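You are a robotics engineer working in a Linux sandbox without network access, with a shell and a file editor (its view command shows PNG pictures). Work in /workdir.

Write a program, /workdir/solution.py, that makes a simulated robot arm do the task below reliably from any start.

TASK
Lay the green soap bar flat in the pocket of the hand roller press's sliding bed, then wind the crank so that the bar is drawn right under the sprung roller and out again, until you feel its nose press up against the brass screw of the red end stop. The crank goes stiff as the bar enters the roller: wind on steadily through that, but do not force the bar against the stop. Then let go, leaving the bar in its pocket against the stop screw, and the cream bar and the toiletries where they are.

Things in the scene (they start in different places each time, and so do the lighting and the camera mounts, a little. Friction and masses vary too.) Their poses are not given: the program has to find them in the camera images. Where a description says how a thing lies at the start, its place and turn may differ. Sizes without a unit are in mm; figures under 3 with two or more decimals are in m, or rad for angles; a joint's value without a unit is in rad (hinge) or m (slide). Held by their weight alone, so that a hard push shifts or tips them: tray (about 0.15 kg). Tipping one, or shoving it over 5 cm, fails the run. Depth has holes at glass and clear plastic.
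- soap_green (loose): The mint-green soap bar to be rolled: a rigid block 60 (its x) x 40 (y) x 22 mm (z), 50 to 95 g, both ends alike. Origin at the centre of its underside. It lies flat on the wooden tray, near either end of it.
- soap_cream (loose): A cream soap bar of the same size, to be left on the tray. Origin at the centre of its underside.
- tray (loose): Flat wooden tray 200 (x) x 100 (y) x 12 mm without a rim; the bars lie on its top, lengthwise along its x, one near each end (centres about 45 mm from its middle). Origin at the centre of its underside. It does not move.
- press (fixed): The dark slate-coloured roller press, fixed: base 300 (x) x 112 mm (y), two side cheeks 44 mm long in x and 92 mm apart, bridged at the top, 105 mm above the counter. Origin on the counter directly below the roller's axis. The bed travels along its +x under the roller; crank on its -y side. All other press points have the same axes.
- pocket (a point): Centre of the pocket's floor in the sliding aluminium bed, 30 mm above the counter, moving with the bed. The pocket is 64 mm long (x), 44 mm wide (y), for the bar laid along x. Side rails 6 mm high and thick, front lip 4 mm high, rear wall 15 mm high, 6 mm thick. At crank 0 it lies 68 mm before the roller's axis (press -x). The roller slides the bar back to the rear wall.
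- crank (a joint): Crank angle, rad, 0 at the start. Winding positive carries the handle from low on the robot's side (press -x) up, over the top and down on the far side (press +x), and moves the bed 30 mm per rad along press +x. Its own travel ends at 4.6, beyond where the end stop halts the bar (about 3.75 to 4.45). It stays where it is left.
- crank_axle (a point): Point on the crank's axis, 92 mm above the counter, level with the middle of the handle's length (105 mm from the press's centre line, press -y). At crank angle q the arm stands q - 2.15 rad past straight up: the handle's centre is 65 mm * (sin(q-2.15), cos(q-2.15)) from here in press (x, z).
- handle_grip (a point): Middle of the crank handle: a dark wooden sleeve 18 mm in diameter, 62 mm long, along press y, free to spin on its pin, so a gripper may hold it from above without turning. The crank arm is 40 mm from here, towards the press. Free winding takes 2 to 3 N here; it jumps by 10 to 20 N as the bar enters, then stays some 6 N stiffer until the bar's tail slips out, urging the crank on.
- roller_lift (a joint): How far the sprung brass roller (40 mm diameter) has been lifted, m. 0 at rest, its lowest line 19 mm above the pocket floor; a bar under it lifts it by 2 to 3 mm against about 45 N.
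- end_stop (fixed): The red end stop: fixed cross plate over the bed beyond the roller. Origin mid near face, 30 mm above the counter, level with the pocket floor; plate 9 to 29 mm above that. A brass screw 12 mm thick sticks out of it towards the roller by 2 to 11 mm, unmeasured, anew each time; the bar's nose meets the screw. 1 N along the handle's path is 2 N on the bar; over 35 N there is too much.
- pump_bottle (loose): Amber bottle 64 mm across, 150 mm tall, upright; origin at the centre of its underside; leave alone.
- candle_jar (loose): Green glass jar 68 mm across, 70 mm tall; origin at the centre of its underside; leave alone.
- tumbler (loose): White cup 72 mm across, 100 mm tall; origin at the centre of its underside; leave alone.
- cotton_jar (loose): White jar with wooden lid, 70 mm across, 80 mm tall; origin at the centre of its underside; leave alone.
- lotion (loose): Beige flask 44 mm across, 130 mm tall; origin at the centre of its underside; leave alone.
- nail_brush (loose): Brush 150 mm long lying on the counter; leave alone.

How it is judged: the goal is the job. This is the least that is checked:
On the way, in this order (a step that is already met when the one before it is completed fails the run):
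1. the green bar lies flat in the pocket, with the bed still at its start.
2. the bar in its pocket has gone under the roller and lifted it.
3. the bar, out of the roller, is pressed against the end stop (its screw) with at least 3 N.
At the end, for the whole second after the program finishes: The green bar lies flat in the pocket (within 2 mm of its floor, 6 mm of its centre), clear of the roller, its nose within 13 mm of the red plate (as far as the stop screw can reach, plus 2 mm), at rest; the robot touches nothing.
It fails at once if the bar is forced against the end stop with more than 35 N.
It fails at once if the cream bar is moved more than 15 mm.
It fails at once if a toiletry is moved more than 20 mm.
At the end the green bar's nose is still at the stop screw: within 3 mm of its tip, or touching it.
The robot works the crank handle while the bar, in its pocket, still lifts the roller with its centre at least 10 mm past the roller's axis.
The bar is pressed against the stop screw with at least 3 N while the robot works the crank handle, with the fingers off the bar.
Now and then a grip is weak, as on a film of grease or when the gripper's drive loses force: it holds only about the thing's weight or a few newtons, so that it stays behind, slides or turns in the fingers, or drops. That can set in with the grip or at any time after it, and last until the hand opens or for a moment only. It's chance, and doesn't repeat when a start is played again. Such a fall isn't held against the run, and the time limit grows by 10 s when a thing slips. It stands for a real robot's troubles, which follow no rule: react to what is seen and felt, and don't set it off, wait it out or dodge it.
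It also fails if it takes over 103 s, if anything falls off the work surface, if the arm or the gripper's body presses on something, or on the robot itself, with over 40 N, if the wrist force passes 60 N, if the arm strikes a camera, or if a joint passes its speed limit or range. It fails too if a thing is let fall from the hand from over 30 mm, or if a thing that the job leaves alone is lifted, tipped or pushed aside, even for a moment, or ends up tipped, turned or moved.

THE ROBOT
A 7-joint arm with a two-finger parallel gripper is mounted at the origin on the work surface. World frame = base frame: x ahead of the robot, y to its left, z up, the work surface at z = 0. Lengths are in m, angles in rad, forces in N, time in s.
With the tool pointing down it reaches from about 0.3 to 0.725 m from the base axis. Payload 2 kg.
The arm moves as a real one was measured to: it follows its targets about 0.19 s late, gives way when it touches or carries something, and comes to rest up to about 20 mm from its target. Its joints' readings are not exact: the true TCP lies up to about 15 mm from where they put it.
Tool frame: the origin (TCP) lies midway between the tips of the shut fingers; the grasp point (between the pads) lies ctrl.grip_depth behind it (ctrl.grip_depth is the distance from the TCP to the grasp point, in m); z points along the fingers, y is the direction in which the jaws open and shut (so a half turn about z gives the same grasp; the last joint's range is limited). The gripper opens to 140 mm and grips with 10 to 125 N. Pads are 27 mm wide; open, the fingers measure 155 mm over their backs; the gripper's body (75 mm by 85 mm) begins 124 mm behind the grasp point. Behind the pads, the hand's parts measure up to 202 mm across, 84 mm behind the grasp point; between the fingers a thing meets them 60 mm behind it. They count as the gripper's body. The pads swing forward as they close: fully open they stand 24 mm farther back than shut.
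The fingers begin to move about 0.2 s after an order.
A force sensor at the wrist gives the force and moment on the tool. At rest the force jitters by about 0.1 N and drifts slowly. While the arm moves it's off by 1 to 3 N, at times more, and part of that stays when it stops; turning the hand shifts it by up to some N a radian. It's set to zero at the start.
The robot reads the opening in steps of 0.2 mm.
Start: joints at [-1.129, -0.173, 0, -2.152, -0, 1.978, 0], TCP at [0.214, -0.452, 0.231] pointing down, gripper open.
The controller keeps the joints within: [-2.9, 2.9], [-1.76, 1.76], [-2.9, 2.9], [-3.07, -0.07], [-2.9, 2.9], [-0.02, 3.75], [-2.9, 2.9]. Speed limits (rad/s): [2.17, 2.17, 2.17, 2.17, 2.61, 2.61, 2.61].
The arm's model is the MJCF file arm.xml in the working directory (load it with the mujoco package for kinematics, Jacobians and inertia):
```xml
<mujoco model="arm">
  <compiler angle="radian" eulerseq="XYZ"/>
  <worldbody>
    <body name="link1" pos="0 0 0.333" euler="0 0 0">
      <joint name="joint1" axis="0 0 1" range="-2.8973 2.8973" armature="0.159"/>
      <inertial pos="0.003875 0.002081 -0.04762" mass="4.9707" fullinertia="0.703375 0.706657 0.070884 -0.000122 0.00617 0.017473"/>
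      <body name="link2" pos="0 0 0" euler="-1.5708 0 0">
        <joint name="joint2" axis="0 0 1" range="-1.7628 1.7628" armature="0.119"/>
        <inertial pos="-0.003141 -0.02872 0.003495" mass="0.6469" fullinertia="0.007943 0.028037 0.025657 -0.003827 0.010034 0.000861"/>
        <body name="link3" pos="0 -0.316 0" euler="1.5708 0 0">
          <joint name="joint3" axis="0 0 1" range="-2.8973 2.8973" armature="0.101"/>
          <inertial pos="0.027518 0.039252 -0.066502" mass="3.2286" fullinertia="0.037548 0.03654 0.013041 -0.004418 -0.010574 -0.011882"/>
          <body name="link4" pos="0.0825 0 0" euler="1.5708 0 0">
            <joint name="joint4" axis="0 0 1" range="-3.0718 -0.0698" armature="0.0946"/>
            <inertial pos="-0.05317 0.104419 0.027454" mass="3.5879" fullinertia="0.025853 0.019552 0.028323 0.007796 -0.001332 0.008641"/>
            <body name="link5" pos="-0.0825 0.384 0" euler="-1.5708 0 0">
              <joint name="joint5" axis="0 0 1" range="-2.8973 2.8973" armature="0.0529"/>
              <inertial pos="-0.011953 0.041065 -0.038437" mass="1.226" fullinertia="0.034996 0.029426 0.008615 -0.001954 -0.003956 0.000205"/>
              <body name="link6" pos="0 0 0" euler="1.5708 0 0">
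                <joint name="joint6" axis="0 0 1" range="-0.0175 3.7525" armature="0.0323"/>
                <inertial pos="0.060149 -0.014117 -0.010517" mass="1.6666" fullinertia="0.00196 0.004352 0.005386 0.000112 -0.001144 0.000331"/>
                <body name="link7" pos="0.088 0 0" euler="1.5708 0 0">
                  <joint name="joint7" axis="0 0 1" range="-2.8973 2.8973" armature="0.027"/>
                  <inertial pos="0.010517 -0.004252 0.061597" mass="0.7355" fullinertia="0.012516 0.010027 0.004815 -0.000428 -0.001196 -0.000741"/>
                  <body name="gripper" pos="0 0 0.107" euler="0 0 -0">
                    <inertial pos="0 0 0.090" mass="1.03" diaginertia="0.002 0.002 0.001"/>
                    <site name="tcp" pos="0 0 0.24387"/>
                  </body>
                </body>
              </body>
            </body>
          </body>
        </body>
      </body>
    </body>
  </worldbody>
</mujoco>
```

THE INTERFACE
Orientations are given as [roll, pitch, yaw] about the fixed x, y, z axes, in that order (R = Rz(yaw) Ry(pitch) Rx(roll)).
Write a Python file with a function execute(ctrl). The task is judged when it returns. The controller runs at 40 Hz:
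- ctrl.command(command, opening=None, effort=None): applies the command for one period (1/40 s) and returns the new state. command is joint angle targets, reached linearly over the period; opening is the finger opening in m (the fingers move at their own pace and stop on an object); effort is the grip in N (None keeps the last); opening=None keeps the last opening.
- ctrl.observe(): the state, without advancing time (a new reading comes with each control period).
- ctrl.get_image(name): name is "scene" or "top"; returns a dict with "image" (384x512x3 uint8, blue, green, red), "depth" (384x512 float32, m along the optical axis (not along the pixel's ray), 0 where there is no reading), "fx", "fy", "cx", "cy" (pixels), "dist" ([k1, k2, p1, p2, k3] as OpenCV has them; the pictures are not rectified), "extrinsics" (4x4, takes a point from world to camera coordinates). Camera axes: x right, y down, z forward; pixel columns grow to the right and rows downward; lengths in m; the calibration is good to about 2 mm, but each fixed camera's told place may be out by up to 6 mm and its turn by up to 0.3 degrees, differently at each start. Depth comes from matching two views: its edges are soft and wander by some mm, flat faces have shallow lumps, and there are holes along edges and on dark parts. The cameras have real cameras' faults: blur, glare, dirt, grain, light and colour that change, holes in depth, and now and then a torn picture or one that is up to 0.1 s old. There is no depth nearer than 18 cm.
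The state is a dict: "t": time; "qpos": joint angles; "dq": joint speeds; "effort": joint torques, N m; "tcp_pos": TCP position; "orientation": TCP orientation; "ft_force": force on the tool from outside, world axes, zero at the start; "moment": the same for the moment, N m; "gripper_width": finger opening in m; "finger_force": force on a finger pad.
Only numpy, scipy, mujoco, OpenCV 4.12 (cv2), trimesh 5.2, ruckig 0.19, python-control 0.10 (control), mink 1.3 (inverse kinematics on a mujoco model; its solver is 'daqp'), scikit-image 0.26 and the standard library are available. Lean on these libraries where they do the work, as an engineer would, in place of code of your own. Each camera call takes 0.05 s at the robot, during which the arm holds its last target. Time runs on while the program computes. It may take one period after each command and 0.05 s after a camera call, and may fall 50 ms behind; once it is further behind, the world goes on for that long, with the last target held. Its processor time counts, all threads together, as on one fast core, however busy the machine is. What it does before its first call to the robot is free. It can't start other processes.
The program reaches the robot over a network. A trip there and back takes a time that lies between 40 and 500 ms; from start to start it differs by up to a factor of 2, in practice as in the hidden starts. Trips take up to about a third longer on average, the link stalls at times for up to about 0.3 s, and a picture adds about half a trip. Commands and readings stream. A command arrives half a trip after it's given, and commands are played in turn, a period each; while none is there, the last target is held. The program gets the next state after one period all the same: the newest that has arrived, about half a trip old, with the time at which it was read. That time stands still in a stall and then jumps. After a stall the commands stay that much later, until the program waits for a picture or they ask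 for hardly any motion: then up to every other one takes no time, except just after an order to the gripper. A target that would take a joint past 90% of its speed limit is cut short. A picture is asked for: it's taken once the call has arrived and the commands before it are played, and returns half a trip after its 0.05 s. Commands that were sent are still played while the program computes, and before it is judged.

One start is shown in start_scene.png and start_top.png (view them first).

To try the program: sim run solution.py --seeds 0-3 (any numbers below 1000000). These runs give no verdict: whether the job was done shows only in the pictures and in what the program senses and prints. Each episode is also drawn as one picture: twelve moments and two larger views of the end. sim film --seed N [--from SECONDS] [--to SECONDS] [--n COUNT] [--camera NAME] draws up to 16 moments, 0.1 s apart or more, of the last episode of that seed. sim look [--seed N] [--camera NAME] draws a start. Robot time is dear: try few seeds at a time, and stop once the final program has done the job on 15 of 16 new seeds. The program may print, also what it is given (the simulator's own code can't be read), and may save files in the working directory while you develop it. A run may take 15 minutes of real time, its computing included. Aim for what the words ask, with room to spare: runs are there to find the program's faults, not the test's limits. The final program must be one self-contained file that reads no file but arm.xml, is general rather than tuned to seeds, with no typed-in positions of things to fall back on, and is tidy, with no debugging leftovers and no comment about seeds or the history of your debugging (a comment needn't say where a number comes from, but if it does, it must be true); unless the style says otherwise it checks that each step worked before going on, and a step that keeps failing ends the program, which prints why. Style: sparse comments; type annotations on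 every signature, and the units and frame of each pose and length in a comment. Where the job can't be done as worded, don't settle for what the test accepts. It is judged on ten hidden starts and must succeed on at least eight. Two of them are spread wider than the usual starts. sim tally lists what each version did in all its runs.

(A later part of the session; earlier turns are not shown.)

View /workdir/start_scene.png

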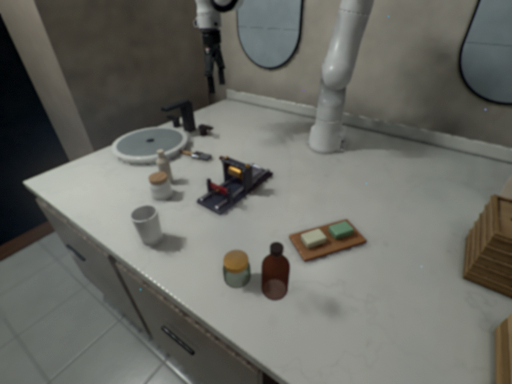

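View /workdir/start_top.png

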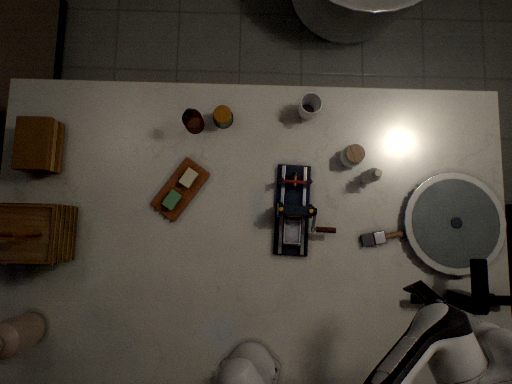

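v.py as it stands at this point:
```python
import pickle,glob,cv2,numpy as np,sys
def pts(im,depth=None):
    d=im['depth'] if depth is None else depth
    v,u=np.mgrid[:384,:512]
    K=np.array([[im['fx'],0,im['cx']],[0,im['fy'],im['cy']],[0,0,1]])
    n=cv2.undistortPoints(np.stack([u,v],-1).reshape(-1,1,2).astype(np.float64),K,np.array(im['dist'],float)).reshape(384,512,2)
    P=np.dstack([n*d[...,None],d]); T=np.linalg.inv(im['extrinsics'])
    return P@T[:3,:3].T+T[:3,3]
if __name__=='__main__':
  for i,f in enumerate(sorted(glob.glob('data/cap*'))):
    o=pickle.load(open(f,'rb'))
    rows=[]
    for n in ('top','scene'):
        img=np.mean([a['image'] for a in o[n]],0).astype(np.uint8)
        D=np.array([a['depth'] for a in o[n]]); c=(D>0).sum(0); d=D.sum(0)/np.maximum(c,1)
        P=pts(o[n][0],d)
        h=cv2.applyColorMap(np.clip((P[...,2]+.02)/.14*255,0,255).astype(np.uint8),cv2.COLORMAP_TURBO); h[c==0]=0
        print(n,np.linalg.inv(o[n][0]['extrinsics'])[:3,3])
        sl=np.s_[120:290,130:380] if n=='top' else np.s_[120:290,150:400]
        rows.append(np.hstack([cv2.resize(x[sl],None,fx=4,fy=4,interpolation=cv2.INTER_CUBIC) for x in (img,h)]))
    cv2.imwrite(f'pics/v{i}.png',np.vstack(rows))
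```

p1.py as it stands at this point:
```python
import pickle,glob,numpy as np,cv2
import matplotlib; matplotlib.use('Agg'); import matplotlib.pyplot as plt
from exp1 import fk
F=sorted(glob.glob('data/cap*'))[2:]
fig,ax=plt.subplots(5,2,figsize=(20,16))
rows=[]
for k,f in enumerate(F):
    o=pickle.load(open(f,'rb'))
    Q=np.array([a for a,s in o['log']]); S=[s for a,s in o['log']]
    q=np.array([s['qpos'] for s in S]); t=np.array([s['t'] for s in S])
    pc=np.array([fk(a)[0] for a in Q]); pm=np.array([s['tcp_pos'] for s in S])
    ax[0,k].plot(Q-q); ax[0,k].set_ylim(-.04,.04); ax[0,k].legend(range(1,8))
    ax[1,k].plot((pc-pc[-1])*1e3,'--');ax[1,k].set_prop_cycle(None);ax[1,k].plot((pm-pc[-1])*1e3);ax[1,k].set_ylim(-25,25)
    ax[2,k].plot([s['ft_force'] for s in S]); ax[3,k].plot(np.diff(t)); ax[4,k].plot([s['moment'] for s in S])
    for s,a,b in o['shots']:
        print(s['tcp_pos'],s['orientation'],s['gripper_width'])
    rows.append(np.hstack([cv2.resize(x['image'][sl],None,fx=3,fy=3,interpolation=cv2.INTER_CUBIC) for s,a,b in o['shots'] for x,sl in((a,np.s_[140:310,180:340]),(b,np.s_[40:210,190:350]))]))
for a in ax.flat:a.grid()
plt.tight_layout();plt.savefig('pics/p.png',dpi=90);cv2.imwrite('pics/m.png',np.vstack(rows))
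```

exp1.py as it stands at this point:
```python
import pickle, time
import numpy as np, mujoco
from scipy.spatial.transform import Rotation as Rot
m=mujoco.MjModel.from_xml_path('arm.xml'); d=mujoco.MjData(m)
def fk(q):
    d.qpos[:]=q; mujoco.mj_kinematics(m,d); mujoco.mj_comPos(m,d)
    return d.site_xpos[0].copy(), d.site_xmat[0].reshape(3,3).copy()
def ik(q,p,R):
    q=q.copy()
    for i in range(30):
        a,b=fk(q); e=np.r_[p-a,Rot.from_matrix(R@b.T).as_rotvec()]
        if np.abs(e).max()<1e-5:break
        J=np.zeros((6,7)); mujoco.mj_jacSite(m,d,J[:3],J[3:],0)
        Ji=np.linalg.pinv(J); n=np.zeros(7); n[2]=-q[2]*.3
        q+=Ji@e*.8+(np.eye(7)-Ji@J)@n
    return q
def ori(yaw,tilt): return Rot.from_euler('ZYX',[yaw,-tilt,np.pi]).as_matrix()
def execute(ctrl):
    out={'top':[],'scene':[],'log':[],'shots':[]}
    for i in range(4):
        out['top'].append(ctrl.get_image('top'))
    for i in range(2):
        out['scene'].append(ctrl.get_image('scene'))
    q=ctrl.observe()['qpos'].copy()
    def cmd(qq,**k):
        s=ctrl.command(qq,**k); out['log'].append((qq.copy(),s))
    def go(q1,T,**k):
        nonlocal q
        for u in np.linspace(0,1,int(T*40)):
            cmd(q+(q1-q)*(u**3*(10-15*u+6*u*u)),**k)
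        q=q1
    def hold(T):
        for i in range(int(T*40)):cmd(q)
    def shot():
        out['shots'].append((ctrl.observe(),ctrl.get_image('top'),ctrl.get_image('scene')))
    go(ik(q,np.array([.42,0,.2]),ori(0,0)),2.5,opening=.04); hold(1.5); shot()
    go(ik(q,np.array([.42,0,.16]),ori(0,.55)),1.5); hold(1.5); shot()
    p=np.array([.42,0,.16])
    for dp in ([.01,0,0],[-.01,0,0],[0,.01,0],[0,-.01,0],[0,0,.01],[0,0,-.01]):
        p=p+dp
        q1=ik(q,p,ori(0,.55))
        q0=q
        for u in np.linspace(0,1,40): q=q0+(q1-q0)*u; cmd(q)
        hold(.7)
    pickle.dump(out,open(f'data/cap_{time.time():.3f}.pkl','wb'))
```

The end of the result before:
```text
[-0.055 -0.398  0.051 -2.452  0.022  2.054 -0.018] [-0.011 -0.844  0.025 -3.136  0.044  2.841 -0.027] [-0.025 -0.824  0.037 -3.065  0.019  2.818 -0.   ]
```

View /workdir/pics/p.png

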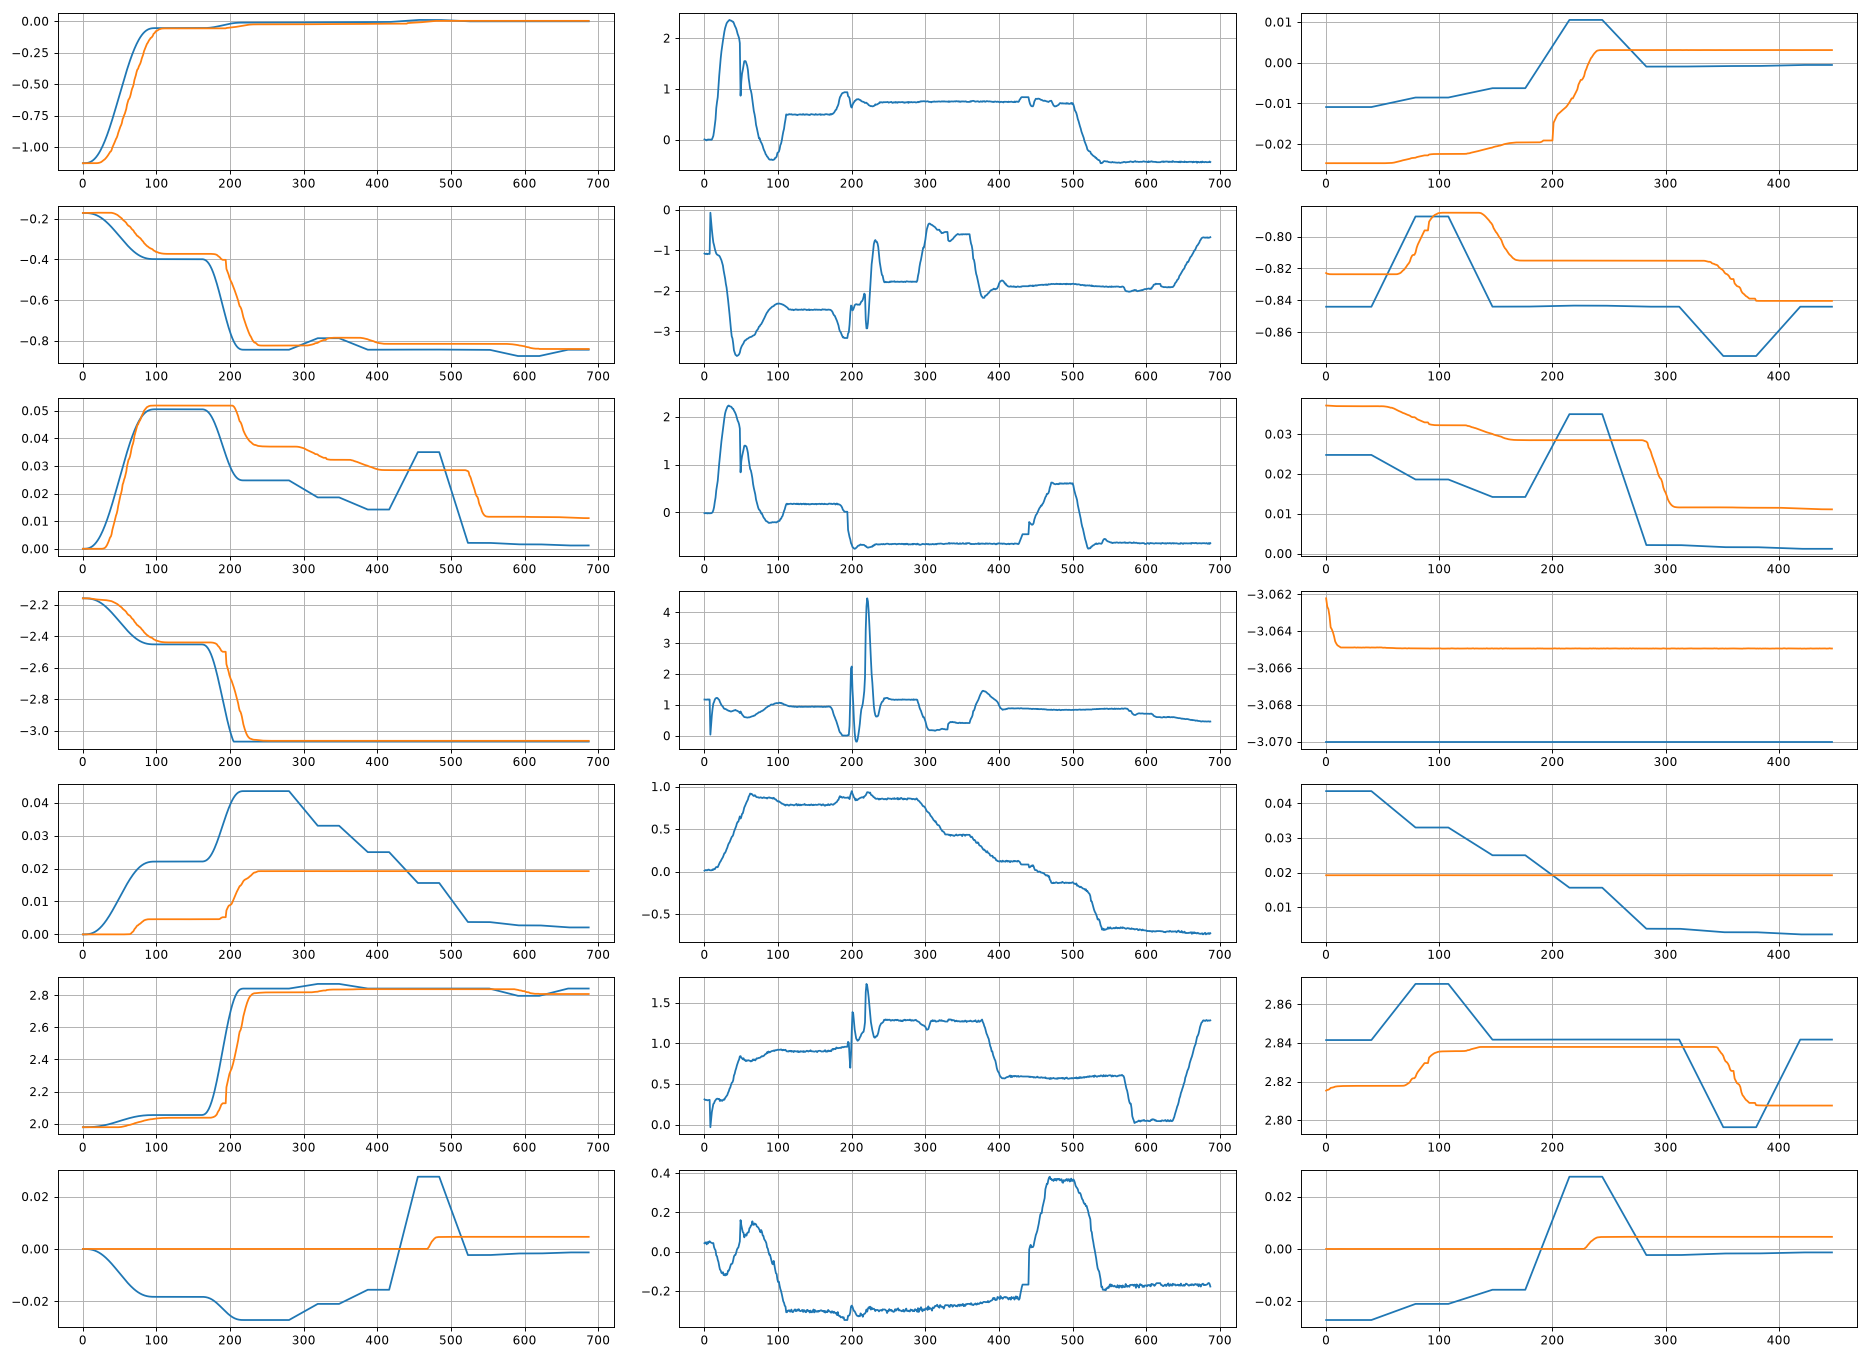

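```bash
cd /workdir; cat > id2.py <<'E'
import pickle,glob,numpy as np,mujoco
from exp1 import fk,m,d
np.set_printoptions(precision=3,suppress=True,linewidth=160)
for f in sorted(glob.glob('data/cap*'))[2:4]:
  o=pickle.load(open(f,'rb'))
  Q=np.array([a for a,s in o['log']]); S=[s for a,s in o['log']]
  Q[:,3]=np.maximum(Q[:,3],-3.07)
  q=np.array([s['qpos'] for s in S]); t=np.array([s['t'] for s in S]); E=np.array([s['effort'] for s in S]);dq=np.array([s['dq'] for s in S])
  for off in (0,.107,.197,.351):
   for lag in (7,8,9,10,12):
    A=[];b=[]
    for i in range(20,len(q)):
        if np.abs(Q[i]-Q[i-20]).max()>1e-6: continue
        d.qpos[:]=q[i];d.qvel[:]=0;mujoco.mj_forward(m,d)
        J=np.zeros((6,7)); p=d.xpos[7]+d.xmat[7].reshape(3,3)[:,2]*off; mujoco.mj_jac(m,d,J[:3],J[3:],p,7)
        e=Q[i-lag]-q[i]
        Jt=np.zeros((6,7)); mujoco.mj_jac(m,d,Jt[:3],Jt[3:],d.xpos[8],8); z=d.xmat[8].reshape(3,3)[:,2]
        A.append(np.c_[np.diag(e),J[:3].T@J[:3]@e,J[3:].T@J[3:]@e,Jt[2]*9.81,Jt[3:].T@np.cross(z,[0,0,9.81])]); b.append(E[i]-d.qfrc_bias)
    A=np.vstack(A);b=np.concatenate(b);x=np.linalg.lstsq(A,b,rcond=None)[0]
    print(off,lag,x,np.std(A@x-b));break
E
python id2.py
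```

```text
0 7 [ 51.765  27.428  44.312  17.627  34.043  20.096   8.677 282.876  14.968   0.019  -0.001] 0.10029990727643327
0.107 7 [ 37.552  33.844  51.608  21.021  34.095  24.782   7.994 383.286  17.288  -0.056  -0.052] 0.044583107072035326
0.197 7 [ 33.975  44.225  58.381  25.852  33.915  27.329   8.84  217.506  14.416   0.027  -0.084] 0.09076334034189631
0.351 7 [35.069 48.644 59.661 27.601 33.41  27.019  9.934 97.439 10.707  0.088 -0.092] 0.1169224616692502
0 7 [ 51.507  26.098  43.77   17.312  33.929  19.212   8.45  299.054  15.652   0.008  -0.001] 0.1029111726264197
0.107 7 [ 37.237  33.222  51.506  23.478  34.098  24.667   7.929 380.659  17.299  -0.049  -0.054] 0.04862858122664632
0.197 7 [ 33.212  43.304  58.243  29.001  33.74   26.978   8.755 223.972  14.688   0.028  -0.088] 0.09272390708114468
0.351 7 [ 33.966  47.913  59.699  30.702  33.017  26.343   9.874 103.108  11.155   0.085  -0.098] 0.12089411771959499
```

```bash
cd /workdir; cat > geo.py <<'E'
import pickle,glob,cv2,numpy as np
from v import pts
from scipy import ndimage as ni, optimize as op
from scipy.interpolate import griddata
import matplotlib; matplotlib.use('Agg'); import matplotlib.pyplot as plt
np.set_printoptions(precision=4,suppress=True,linewidth=160)
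fig,ax=plt.subplots(4,3,figsize=(24,18))
for i,f in enumerate(sorted(glob.glob('data/cap*'))[:4]):
    o=pickle.load(open(f,'rb'));ims=o['top']
    D=np.array([a['depth'] for a in ims]);D[D==0]=np.nan;d=np.nan_to_num(np.nanmedian(D,0))
    P=pts(ims[0],d);c=np.linalg.inv(ims[0]['extrinsics'])[:3,3]
    m=(d>0)&(P[...,0]>.2)&(P[...,0]<.85)&(abs(P[...,1])<.5)&(abs(P[...,2])<.02)
    for th in(.008,.005,.004):
        k=np.linalg.lstsq(np.c_[P[m][:,:2],np.ones(m.sum())],P[m][:,2],rcond=None)[0]
        h=P[...,2]-P[...,:2]@k[:2]-k[2]; m&=abs(h)<th
    print(k,h[m].std(), np.nanstd(D,0)[m].mean())
    P=c+(P-c)*(c[2]/(c[2]-(P[...,2]-h)))[...,None]
    h=P[...,2]
    lab,n=ni.label((h>.006)&(d>0)&(P[...,0]>.25)&(P[...,0]<.85)&(abs(P[...,1])<.3))
    j=max(range(1,n+1),key=lambda j:(lab==j).sum())
    pp=P[lab==j];low=pp[pp[:,2]<.03]
    (cx,cy),(w,l),a=cv2.minAreaRect((low[:,:2]*1e3).astype(np.float32));a=np.radians(a if w>l else a-90)
    br=pp[pp[:,2]>.098].mean(0)
    print(cx,cy,w,l,a,br)
    R=np.array([[np.cos(a),-np.sin(a)],[np.sin(a),np.cos(a)]]);o0=np.array([cx,cy])/1e3; o0+=R[:,0]*((br[:2]-o0)@R[:,0])
    X,Y=np.meshgrid(np.arange(-170,191),np.arange(-150,71));W=np.dstack([X,Y])/1e3@R.T+o0
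    mm=(d>0)&(np.linalg.norm(P[...,:2]-o0,axis=-1)<.27)
    H=griddata(P[mm][:,:2],h[mm],W)
    ext=(-170,190,-150,70)
    im=ax[i,0].imshow(H*1e3,origin='lower',extent=ext,cmap='nipy_spectral',vmin=0,vmax=120)
    img=np.mean([a['image'] for a in ims],0).astype(np.uint8)
    Pc=np.dstack([W,np.full(X.shape,.03)])@ims[0]['extrinsics'][:3,:3].T+ims[0]['extrinsics'][:3,3]
    C=cv2.remap(img,(Pc[...,0]/Pc[...,2]*ims[0]['fx']+ims[0]['cx']).astype('f'),(Pc[...,1]/Pc[...,2]*ims[0]['fy']+ims[0]['cy']).astype('f'),cv2.INTER_CUBIC)
    ax[i,1].imshow(C[...,::-1],origin='lower',extent=ext)
    for y in(0,20,36,48,-105): ax[0,2].plot(X[0],H[150+y]*1e3) if i==0 else None
    ax[1,2].plot(X[0],H[150+15]*1e3)
    for x in(-120,-68,50):ax[2,2].plot(Y[:,0],H[:,170+x-5:170+x+5].mean(1)*1e3)
    for x in(0,):ax[3,2].plot(Y[:,0],H[:,170+x]*1e3)
    ax[3,2].plot(Y[:,0],H[:,245:290].max(1)*1e3)
for a in ax[:,2]:a.grid();a.minorticks_on()
plt.tight_layout();plt.savefig('pics/p.png',dpi=83)
E
python geo.py 2>/dev/null
```

View /workdir/pics/p.png

```text
[-0.0004  0.0017  0.0073] 0.0018081590026664466 0.002829427
498.990234375 -12.135528564453125 208.0001678466797 306.7242736816406 -0.12455111733498933 [0.4999 0.0207 0.1047]
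[-0.002   0.0047  0.0007] 0.001844495115557333 0.0029308791
634.8561401367188 -92.90135192871094 304.62652587890625 210.16860961914062 0.2042909041276534 [ 0.6172 -0.0524  0.1052]
[-0.0037 -0.0009  0.0048] 0.001911635164422212 0.0027238054
474.72723388671875 -130.31602478027344 210.35198974609375 310.1537170410156 -0.17971929826430777 [ 0.4748 -0.0859  0.1045]
[0.0039 0.0006 0.0014] 0.001851923272883474 0.0028093148
580.2010498046875 -35.070091247558594 207.07427978515625 306.6457824707031 -0.10298084408589253 [0.5779 0.0017 0.105 ]
```

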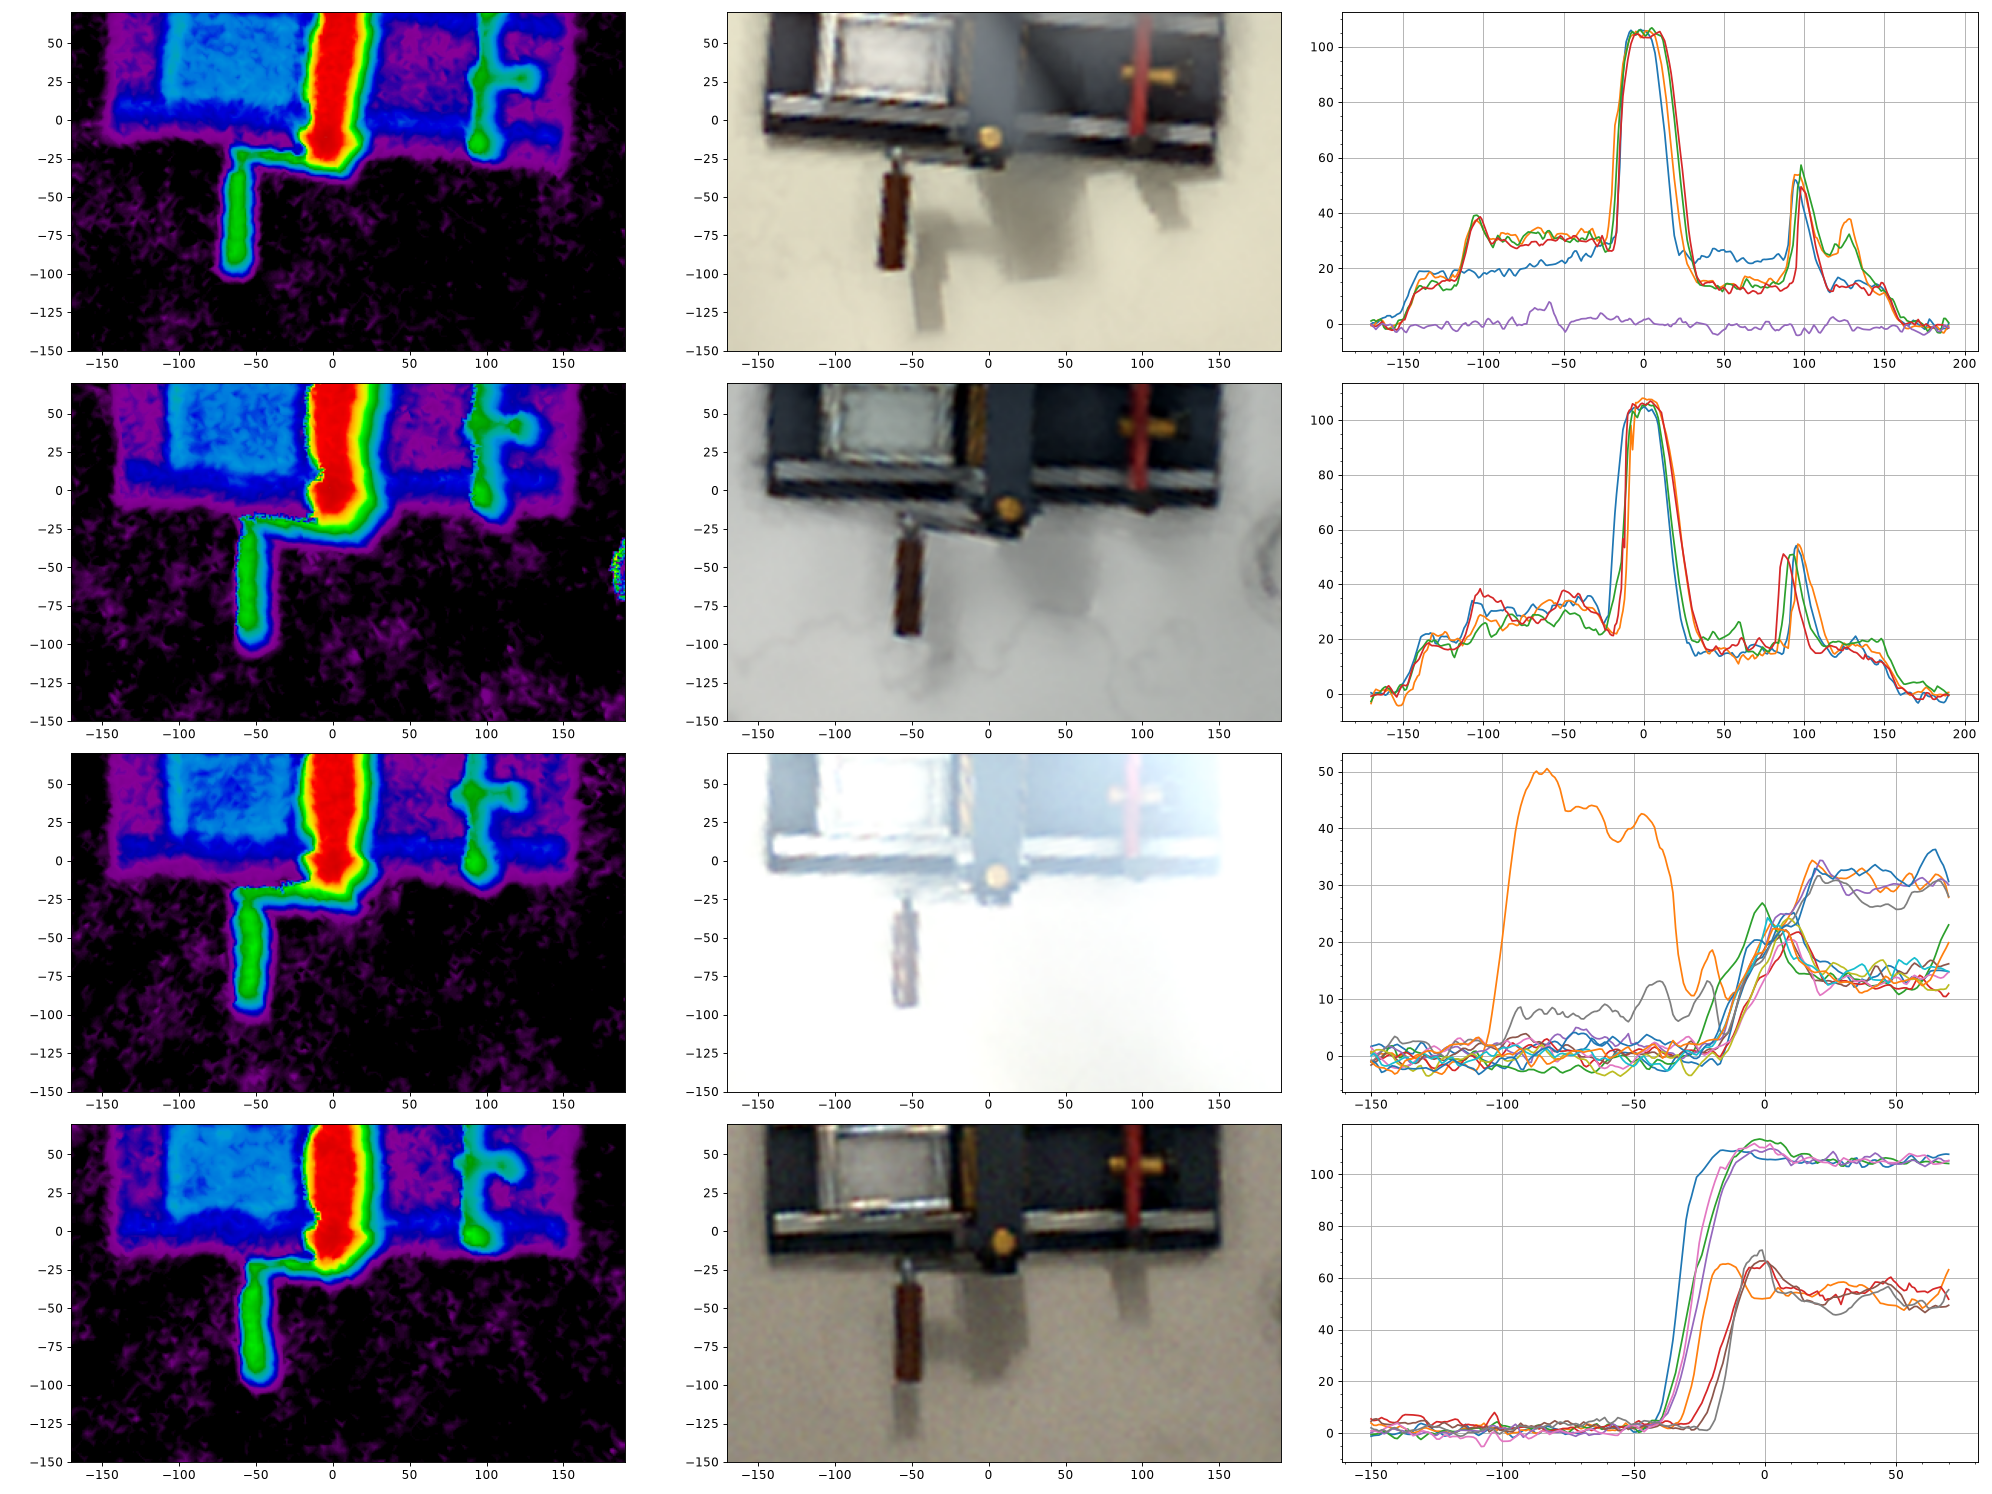

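```bash
cd /workdir; cat > g2.py <<'E'
import pickle,glob,cv2,numpy as np
from v import pts
from exp1 import fk
import matplotlib; matplotlib.use('Agg'); import matplotlib.pyplot as plt
fig,ax=plt.subplots(4,4,figsize=(20,20))
for i,f in enumerate(sorted(glob.glob('data/cap*'))[2:4]):
    o=pickle.load(open(f,'rb'))
    for k,(s,a,b) in enumerate(o['shots']):
        p,R=fk(s['qpos'])
        for im,c in((a,'r'),(b,'b')):
            L=(pts(im)[im['depth']>0]-p)@R*1e3
            L=L[(abs(L[:,:2]).max(1)<110)&(L[:,2]<30)&(L[:,2]>-300)]
            ax[2*i+k,0].plot(L[:,0],-L[:,2],c+'.',ms=3);ax[2*i+k,1].plot(L[:,1],-L[:,2],c+'.',ms=3)
        for j,(im,sl) in enumerate(((a,np.s_[170:290,200:320]),(b,np.s_[30:150,230:350]))):
            ax[2*i+k,2+j].imshow(np.where(im['depth']>0,pts(im)[...,2],np.nan)[sl],vmin=0,vmax=.45,cmap='turbo')
for a in ax[:,:2].flat:a.grid();a.set_aspect('equal')
plt.tight_layout();plt.savefig('pics/p.png',dpi=85)
E
python g2.py
cat > exp2.py <<'E'
import pickle, time
import numpy as np
E
sed -n 3,18p exp1.py | sed '/^def execute/,$d' | sed '1i import mujoco' >> exp2.py; cat >> exp2.py <<'E'
def execute(ctrl):
    out={'top':[],'scene':[],'log':[],'shots':[]}
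    for i in range(3):
        out['top'].append(ctrl.get_image('top'))
    out['scene'].append(ctrl.get_image('scene'))
    q=ctrl.observe()['qpos'].copy()
    def cmd(qq,**k):
        s=ctrl.command(qq,**k); out['log'].append((qq.copy(),s))
    def go(q1,T,**k):
        nonlocal q
        for u in np.linspace(0,1,int(T*40)):
            cmd(q+(q1-q)*(u**3*(10-15*u+6*u*u)),**k)
        q=q1
    def hold(T):
        for i in range(int(T*40)):cmd(q)
    go(ik(q,np.array([.5,0,.26]),ori(0,0.2)),2.5,opening=.08); hold(.5)
    sg=np.array([1,-1,-1,1,1,-1,1.])
    for v,A in((.06,.08),(.25,.12)):
      for a,b in((0,1),(1,-1),(-1,1),(1,0)):
        for u in np.linspace(a,b,int(abs(a-b)*A/v*40)): cmd(q+sg*A*u)
      hold(.6)
    for j in (0,5):
        e=np.eye(7)[j]*.04
        for i in range(25):cmd(q+e)
        hold(.6)
    pickle.dump(out,open(f'data/cap_{time.time():.3f}.pkl','wb'))
E
sim run exp2.py --seeds 16
```

View /workdir/pics/p.png

```text
seed 16: ran (19.61 s)
  peaks (forces smoothed over 0.04 s; joint_speed as a share of its limit): {'wrist_N': 3.31, 'joint_speed': 0.37}
seed 16 drawn, picture: /workdir/pics/film_5_16.png
1 run
```

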